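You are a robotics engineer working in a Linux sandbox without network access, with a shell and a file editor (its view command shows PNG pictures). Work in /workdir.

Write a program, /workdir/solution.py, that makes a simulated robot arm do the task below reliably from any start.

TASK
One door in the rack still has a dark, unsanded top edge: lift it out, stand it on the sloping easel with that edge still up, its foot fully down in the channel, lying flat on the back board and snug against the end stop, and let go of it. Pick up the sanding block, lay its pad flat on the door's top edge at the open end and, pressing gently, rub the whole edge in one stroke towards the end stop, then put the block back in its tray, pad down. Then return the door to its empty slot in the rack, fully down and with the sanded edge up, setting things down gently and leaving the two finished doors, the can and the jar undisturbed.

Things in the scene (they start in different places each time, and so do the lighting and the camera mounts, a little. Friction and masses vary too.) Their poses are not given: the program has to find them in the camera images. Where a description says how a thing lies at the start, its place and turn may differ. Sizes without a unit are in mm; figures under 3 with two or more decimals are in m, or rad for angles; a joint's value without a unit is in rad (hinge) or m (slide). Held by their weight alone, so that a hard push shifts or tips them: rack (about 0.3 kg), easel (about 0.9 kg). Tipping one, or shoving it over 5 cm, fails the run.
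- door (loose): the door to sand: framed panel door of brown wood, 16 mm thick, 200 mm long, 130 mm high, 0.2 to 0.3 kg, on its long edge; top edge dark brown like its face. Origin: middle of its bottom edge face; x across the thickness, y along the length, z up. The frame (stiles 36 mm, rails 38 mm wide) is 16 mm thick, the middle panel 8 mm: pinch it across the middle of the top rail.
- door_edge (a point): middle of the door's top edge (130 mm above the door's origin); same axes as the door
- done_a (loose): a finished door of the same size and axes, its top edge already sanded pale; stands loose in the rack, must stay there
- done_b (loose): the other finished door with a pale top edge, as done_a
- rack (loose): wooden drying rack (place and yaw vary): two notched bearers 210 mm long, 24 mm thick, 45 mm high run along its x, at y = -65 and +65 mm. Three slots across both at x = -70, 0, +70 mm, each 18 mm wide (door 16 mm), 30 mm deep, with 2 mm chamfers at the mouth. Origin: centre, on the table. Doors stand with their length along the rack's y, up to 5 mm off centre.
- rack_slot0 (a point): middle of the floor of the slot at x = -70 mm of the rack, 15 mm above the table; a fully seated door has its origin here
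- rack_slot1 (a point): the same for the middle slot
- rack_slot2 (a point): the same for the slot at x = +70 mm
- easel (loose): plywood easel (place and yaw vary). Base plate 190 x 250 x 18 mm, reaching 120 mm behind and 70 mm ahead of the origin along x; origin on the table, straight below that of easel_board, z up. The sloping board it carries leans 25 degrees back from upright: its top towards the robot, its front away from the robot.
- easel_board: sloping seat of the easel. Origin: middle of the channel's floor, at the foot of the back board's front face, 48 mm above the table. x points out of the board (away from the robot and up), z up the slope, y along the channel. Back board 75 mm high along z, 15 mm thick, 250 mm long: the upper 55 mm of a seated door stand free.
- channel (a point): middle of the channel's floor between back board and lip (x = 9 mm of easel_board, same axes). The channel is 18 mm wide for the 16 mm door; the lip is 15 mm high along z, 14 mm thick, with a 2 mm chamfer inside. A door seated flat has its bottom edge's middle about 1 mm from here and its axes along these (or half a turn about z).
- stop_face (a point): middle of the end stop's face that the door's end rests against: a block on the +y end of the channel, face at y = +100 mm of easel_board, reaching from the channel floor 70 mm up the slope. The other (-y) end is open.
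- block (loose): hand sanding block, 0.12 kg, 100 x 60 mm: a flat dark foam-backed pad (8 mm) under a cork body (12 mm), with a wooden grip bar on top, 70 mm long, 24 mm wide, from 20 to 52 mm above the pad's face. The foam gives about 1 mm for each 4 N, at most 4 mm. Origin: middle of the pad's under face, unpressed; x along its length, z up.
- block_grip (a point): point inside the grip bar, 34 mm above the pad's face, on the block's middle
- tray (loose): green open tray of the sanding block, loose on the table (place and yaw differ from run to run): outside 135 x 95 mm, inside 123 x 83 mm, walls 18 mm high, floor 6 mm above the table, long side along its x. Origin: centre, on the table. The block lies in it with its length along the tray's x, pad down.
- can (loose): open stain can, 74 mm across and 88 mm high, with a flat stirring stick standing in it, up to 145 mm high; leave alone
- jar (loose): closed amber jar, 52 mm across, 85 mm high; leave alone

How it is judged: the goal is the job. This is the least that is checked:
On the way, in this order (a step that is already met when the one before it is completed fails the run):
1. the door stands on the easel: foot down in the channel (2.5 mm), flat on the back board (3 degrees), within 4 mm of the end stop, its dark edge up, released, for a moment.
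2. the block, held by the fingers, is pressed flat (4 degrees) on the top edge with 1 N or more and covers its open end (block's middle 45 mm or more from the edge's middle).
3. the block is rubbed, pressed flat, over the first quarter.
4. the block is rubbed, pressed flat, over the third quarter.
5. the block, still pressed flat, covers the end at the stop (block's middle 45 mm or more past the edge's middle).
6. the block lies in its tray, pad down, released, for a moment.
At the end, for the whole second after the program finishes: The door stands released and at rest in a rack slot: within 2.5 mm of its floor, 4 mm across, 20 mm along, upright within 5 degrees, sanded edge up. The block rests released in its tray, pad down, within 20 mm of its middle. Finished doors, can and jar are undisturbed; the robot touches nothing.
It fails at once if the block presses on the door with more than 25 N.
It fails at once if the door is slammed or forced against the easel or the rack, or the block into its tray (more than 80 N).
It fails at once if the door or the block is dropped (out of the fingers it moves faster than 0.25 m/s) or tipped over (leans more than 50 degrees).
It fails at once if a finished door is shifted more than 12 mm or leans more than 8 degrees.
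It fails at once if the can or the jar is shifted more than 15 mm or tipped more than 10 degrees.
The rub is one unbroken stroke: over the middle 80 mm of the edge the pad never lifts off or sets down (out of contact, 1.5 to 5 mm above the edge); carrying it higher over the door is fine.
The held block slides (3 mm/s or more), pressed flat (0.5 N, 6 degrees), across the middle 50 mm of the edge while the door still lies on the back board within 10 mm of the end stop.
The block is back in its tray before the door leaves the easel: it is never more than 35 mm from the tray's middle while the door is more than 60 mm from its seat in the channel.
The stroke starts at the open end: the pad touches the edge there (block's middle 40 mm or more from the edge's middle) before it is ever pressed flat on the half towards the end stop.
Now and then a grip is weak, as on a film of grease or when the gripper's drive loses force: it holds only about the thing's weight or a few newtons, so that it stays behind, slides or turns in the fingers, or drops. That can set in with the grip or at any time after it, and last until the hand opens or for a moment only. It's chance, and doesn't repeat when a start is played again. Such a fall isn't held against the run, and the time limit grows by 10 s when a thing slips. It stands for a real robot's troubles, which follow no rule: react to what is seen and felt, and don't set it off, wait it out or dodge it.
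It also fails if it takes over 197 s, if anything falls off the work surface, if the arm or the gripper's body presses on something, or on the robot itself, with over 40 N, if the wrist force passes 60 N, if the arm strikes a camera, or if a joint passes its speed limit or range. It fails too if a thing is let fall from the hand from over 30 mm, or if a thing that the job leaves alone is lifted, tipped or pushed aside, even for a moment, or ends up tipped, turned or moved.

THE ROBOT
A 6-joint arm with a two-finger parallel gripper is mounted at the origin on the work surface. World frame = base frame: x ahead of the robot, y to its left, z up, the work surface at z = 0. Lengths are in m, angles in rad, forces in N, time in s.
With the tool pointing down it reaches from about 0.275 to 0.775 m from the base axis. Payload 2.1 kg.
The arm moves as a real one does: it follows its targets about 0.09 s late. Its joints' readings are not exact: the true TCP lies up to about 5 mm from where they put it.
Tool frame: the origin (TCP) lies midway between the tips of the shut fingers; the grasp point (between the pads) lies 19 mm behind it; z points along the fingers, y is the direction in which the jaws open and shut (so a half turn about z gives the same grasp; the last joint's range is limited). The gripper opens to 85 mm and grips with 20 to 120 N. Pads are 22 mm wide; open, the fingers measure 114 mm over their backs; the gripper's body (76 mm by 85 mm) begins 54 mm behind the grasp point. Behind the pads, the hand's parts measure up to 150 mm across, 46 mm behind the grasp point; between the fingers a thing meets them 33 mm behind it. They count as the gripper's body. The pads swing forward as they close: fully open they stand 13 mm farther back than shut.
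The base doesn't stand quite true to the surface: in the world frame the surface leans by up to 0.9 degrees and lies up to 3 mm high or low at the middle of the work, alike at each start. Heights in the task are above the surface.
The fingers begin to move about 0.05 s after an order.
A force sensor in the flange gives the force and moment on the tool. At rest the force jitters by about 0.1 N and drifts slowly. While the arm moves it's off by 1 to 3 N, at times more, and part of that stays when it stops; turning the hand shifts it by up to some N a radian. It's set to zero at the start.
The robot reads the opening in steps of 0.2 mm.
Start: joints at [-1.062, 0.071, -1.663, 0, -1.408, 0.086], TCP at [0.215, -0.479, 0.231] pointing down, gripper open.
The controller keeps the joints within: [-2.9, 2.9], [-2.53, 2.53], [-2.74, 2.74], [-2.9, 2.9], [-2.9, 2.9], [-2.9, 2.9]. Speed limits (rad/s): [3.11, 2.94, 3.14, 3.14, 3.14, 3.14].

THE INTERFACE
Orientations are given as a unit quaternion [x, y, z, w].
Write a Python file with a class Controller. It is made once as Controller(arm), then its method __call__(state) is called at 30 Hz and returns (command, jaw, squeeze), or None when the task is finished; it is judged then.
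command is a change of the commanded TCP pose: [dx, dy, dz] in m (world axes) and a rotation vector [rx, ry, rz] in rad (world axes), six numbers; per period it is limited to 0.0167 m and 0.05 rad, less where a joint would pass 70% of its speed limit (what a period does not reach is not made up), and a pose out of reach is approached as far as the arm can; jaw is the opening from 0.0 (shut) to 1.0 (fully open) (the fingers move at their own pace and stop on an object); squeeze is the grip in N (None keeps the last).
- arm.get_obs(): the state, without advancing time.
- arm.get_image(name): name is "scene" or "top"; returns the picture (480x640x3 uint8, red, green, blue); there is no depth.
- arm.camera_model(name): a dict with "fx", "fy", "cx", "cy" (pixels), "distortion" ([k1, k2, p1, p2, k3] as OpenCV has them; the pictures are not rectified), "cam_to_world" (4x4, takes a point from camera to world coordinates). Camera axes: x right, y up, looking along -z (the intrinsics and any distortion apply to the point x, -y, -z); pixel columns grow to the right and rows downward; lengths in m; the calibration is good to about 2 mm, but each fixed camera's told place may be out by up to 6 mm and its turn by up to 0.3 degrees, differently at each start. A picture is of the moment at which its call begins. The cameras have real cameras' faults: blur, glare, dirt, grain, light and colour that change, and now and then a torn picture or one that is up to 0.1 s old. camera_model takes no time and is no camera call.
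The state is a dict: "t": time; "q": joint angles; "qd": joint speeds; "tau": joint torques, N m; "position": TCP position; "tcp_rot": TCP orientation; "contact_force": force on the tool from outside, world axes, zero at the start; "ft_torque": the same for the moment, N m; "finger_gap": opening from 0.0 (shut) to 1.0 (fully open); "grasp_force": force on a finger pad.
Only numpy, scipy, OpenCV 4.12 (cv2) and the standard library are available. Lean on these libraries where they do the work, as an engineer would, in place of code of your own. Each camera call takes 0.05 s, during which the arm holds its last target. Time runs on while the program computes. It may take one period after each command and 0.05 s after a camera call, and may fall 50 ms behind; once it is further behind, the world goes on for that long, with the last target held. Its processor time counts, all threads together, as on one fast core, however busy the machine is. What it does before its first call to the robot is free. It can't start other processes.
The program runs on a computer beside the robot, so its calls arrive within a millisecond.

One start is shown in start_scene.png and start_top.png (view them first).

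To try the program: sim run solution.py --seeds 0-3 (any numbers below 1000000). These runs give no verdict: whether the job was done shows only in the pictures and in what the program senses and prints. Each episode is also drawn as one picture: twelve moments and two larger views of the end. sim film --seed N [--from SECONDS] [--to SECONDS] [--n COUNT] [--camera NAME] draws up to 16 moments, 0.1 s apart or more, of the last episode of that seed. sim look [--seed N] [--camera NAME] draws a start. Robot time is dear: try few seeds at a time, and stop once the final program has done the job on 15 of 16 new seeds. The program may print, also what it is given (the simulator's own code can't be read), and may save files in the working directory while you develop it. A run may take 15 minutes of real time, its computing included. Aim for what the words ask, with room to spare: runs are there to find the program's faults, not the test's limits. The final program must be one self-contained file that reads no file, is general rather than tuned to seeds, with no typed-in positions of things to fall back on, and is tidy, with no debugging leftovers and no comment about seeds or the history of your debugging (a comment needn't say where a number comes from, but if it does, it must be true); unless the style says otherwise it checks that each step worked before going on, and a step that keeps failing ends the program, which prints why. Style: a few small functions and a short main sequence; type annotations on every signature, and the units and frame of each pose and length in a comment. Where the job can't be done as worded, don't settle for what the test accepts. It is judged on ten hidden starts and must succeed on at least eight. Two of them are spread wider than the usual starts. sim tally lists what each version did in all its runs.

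View /workdir/start_scene.png

View /workdir/start_top.png

```bash
cd /workdir; ls -la; sim --help; sim run --help; sim film --help; sim look --help; python3 -V; nproc; python3 -c "import matplotlib, scipy; print(scipy.__version__)"
```

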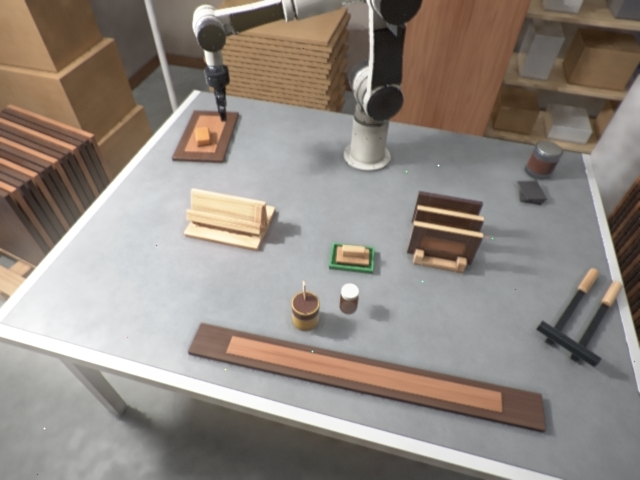

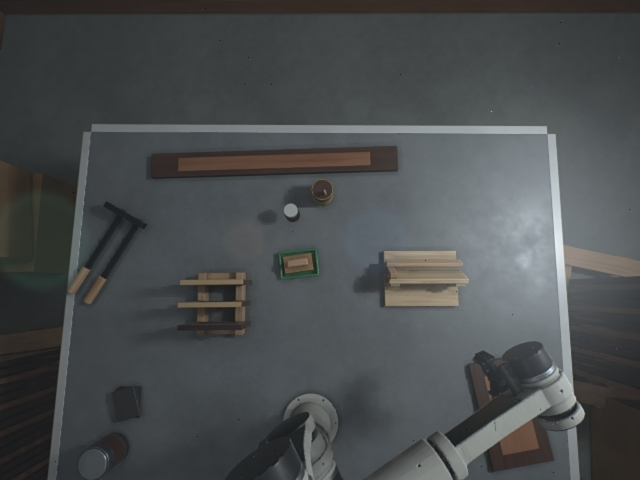

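```text
total 644
drwxr-xr-x  3 agent agent   4096 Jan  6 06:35 .
drwxr-xr-x 23 root  root    4096 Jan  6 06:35 ..
drwxr-xr-x  2 agent agent   4096 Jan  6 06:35 pics
-rw-r--r--  1 agent agent 367427 Jan  1  1970 start_scene.png
-rw-r--r--  1 agent agent 276127 Jan  1  1970 start_top.png
usage: sim [-h] {run,look,film,tally} ...

positional arguments:
  {run,look,film,tally}

options:
  -h, --help            show this help message and exit
usage: sim run [-h] [--seeds SEEDS] [--film] program

positional arguments:
  program

options:
  -h, --help     show this help message and exit
  --seeds SEEDS
  --film
usage: sim film [-h] [--seed SEED] [--from START] [--to STOP] [--n N]
                [--camera CAMERA]

options:
  -h, --help       show this help message and exit
  --seed SEED
  --from START
  --to STOP
  --n N
  --camera CAMERA
usage: sim look [-h] [--seed SEED] [--camera CAMERA]

options:
  -h, --help       show this help message and exit
  --seed SEED
  --camera CAMERA
Python 3.13.15
4
Traceback (most recent call last):
  File "<string>", line 1, in <module>
    import matplotlib, scipy; print(scipy.__version__)
    ^^^^^^^^^^^^^^^^^^^^^^^^
ModuleNotFoundError: No module named 'matplotlib'
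```

```bash
cd /workdir; for s in 0 1 2; do sim look --seed $s; done; sim look --seed 1 --camera foo; ls -la pics; sim tally; python3 -c "import cv2, scipy, numpy; print(scipy.__version__, cv2.__version__, numpy.__version__)"; pip list 2>/dev/null
```

```text
picture: /workdir/pics/look_1.png
picture: /workdir/pics/look_2.png
picture: /workdir/pics/look_3.png
total 1200
drwxr-xr-x 2 agent agent   4096 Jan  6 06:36 .
drwxr-xr-x 3 agent agent   4096 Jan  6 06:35 ..
-rw-r--r-- 1 agent agent 489094 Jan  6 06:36 look_1.png
-rw-r--r-- 1 agent agent 361715 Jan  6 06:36 look_2.png
-rw-r--r-- 1 agent agent 361718 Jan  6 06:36 look_3.png
no runs yet
1.16.1 4.12.0 2.3.5
refused: cameras: scene, top
```

```bash
cd /workdir; mkdir -p dev data; cat > dev/capture.py <<'E'
import numpy as np, pickle, os, time
class Controller:
    def __init__(self, arm): self.arm=arm
    def __call__(self, s):
        a=self.arm
        d={'state':s}
        for n in ('top','scene'):
            d[n+'_cam']=a.camera_model(n); d[n]=[]
        for i in range(5):
            for n in ('top','scene'): d[n].append(a.get_image(n))
        k=len([f for f in os.listdir('/workdir/data') if f.startswith('cap')])
        pickle.dump(d,open('/workdir/data/cap_%d_%d.pkl'%(k,os.getpid()),'wb'))
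        print(k,s,d['top_cam'],d['scene_cam'])
        return None
E
time sim run dev/capture.py --seeds 0-1; ls data pics
```

View /workdir/pics/look_1.png

```text
seed 0: ran (1.8 s)
  peaks (forces smoothed over 0.04 s; joint_speed as a share of its limit): {'wrist_N': 0.02, 'joint_speed': 0.0}
  printed:
    1 {'t': 0.0, 'q': array([-1.06251093e+00,  7.09461273e-02, -1.66372442e+00,  7.43856939e-05,
           -1.40770491e+00,  8.64705489e-02]), 'qd': array([ 0.0004423 , -0.00039524, -0.00125097, -0.00030844, -0.00103664,
            0.00032946]), 'tau': array([-1.96852858e-02, -2.44606338e+01,  2.13123392e+01, -7.91658401e-01,
           -1.97046427e-02,  1.89686879e-03]), 'position': array([ 0.21486956, -0.47879926,  0.23087755]), 'tcp_rot': array([ 8.39465793e-01, -5.43412392e-01, -3.28501778e-04, -2.15931444e-04]), 'contact_force': array([0., 0., 0.]), 'ft_torque': array([-5.75990504e-05, -8.10437040e-04,  4.90241794e-04]), 'grasp_force': 0.0, 'finger_gap': 1.0005152224824356} {'fx': 349.56, 'fy': 349.56, 'cx': 319.68666666666667, 'cy': 246.68666666666664, 'distortion': array([0., 0., 0., 0., 0.]), 'cam_to_world': array([[-0.00734494,  0.99106339, -0.13318936,  0.42045814],
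           [-0.99995963, -0.00658986,  0.00610912, -0.04087277],
           [ 0.00517682,  0.13322885,  0.99107178,  1.23811251],
           [ 0.        ,  0.        ,  0.        ,  1.        ]])} {'fx': 433.78, 'fy': 433.28, 'cx': 318.95, 'cy': 238.38, 'distortion': array([-0.05472,  0.0615 ,  0.0004 ,  0.00075, -0.02051]), 'cam_to_world': array([[-0.2219462 , -0.73710222,  0.63829476,  1.37355335],
           [ 0.97505526, -0.16957415,  0.14321961,  0.1522204 ],
           [ 0.00267079,  0.65415971,  0.75635173,  1.06802774],
           [ 0.        ,  0.        ,  0.        ,  1.        ]])}
seed 1: ran (1.8 s)
  peaks (forces smoothed over 0.04 s; joint_speed as a share of its limit): {'wrist_N': 0.02, 'joint_speed': 0.0}
  printed:
    0 {'t': 0.0, 'q': array([-1.06249722e+00,  7.09586936e-02, -1.66374354e+00,  6.07369907e-05,
           -1.40770104e+00,  8.65068176e-02]), 'qd': array([-2.12835840e-04,  6.65846535e-05, -1.11123990e-03,  4.64249851e-05,
            7.86400379e-04,  1.15608989e-03]), 'tau': array([-1.86342242e-02, -2.44669896e+01,  2.13147380e+01, -7.90938604e-01,
           -1.43486667e-02,  4.47168228e-03]), 'position': array([ 0.21486885, -0.47879219,  0.23086218]), 'tcp_rot': array([ 8.39460263e-01, -5.43420925e-01, -3.43948470e-04, -2.16496441e-04]), 'contact_force': array([0., 0., 0.]), 'ft_torque': array([0.00939343, 0.00626192, 0.00353955]), 'grasp_force': 0.0, 'finger_gap': 1.0005152224824356} {'fx': 349.56, 'fy': 349.56, 'cx': 319.68666666666667, 'cy': 246.68666666666664, 'distortion': array([0., 0., 0., 0., 0.]), 'cam_to_world': array([[-1.99990334e-02,  9.89634843e-01, -1.42207297e-01,
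             4.02864184e-01],
           [-9.99799948e-01, -1.98411764e-02,  2.52809095e-03,
            -3.02309258e-02],
           [-3.19673176e-04,  1.42229407e-01,  9.89833670e-01,
             1.25906345e+00],
           [ 0.00000000e+00,  0.00000000e+00,  0.00000000e+00,
             1.00000000e+00]])} {'fx': 433.78, 'fy': 433.28, 'cx': 318.95, 'cy': 238.38, 'distortion': array([-0.05472,  0.0615 ,  0.0004 ,  0.00075, -0.02051]), 'cam_to_world': array([[-0.18786983, -0.7345826 ,  0.65199182,  1.37650724],
           [ 0.98218936, -0.14253394,  0.12242607,  0.13068017],
           [ 0.0029989 ,  0.66337959,  0.74827704,  1.02973606],
           [ 0.        ,  0.        ,  0.        ,  1.        ]])}
2 run
data:
cap_0_1085.pkl
cap_1_1084.pkl

pics:
look_1.png
look_2.png
look_3.png

real	0m12.406s
user	0m0.042s
sys	0m0.008s
```

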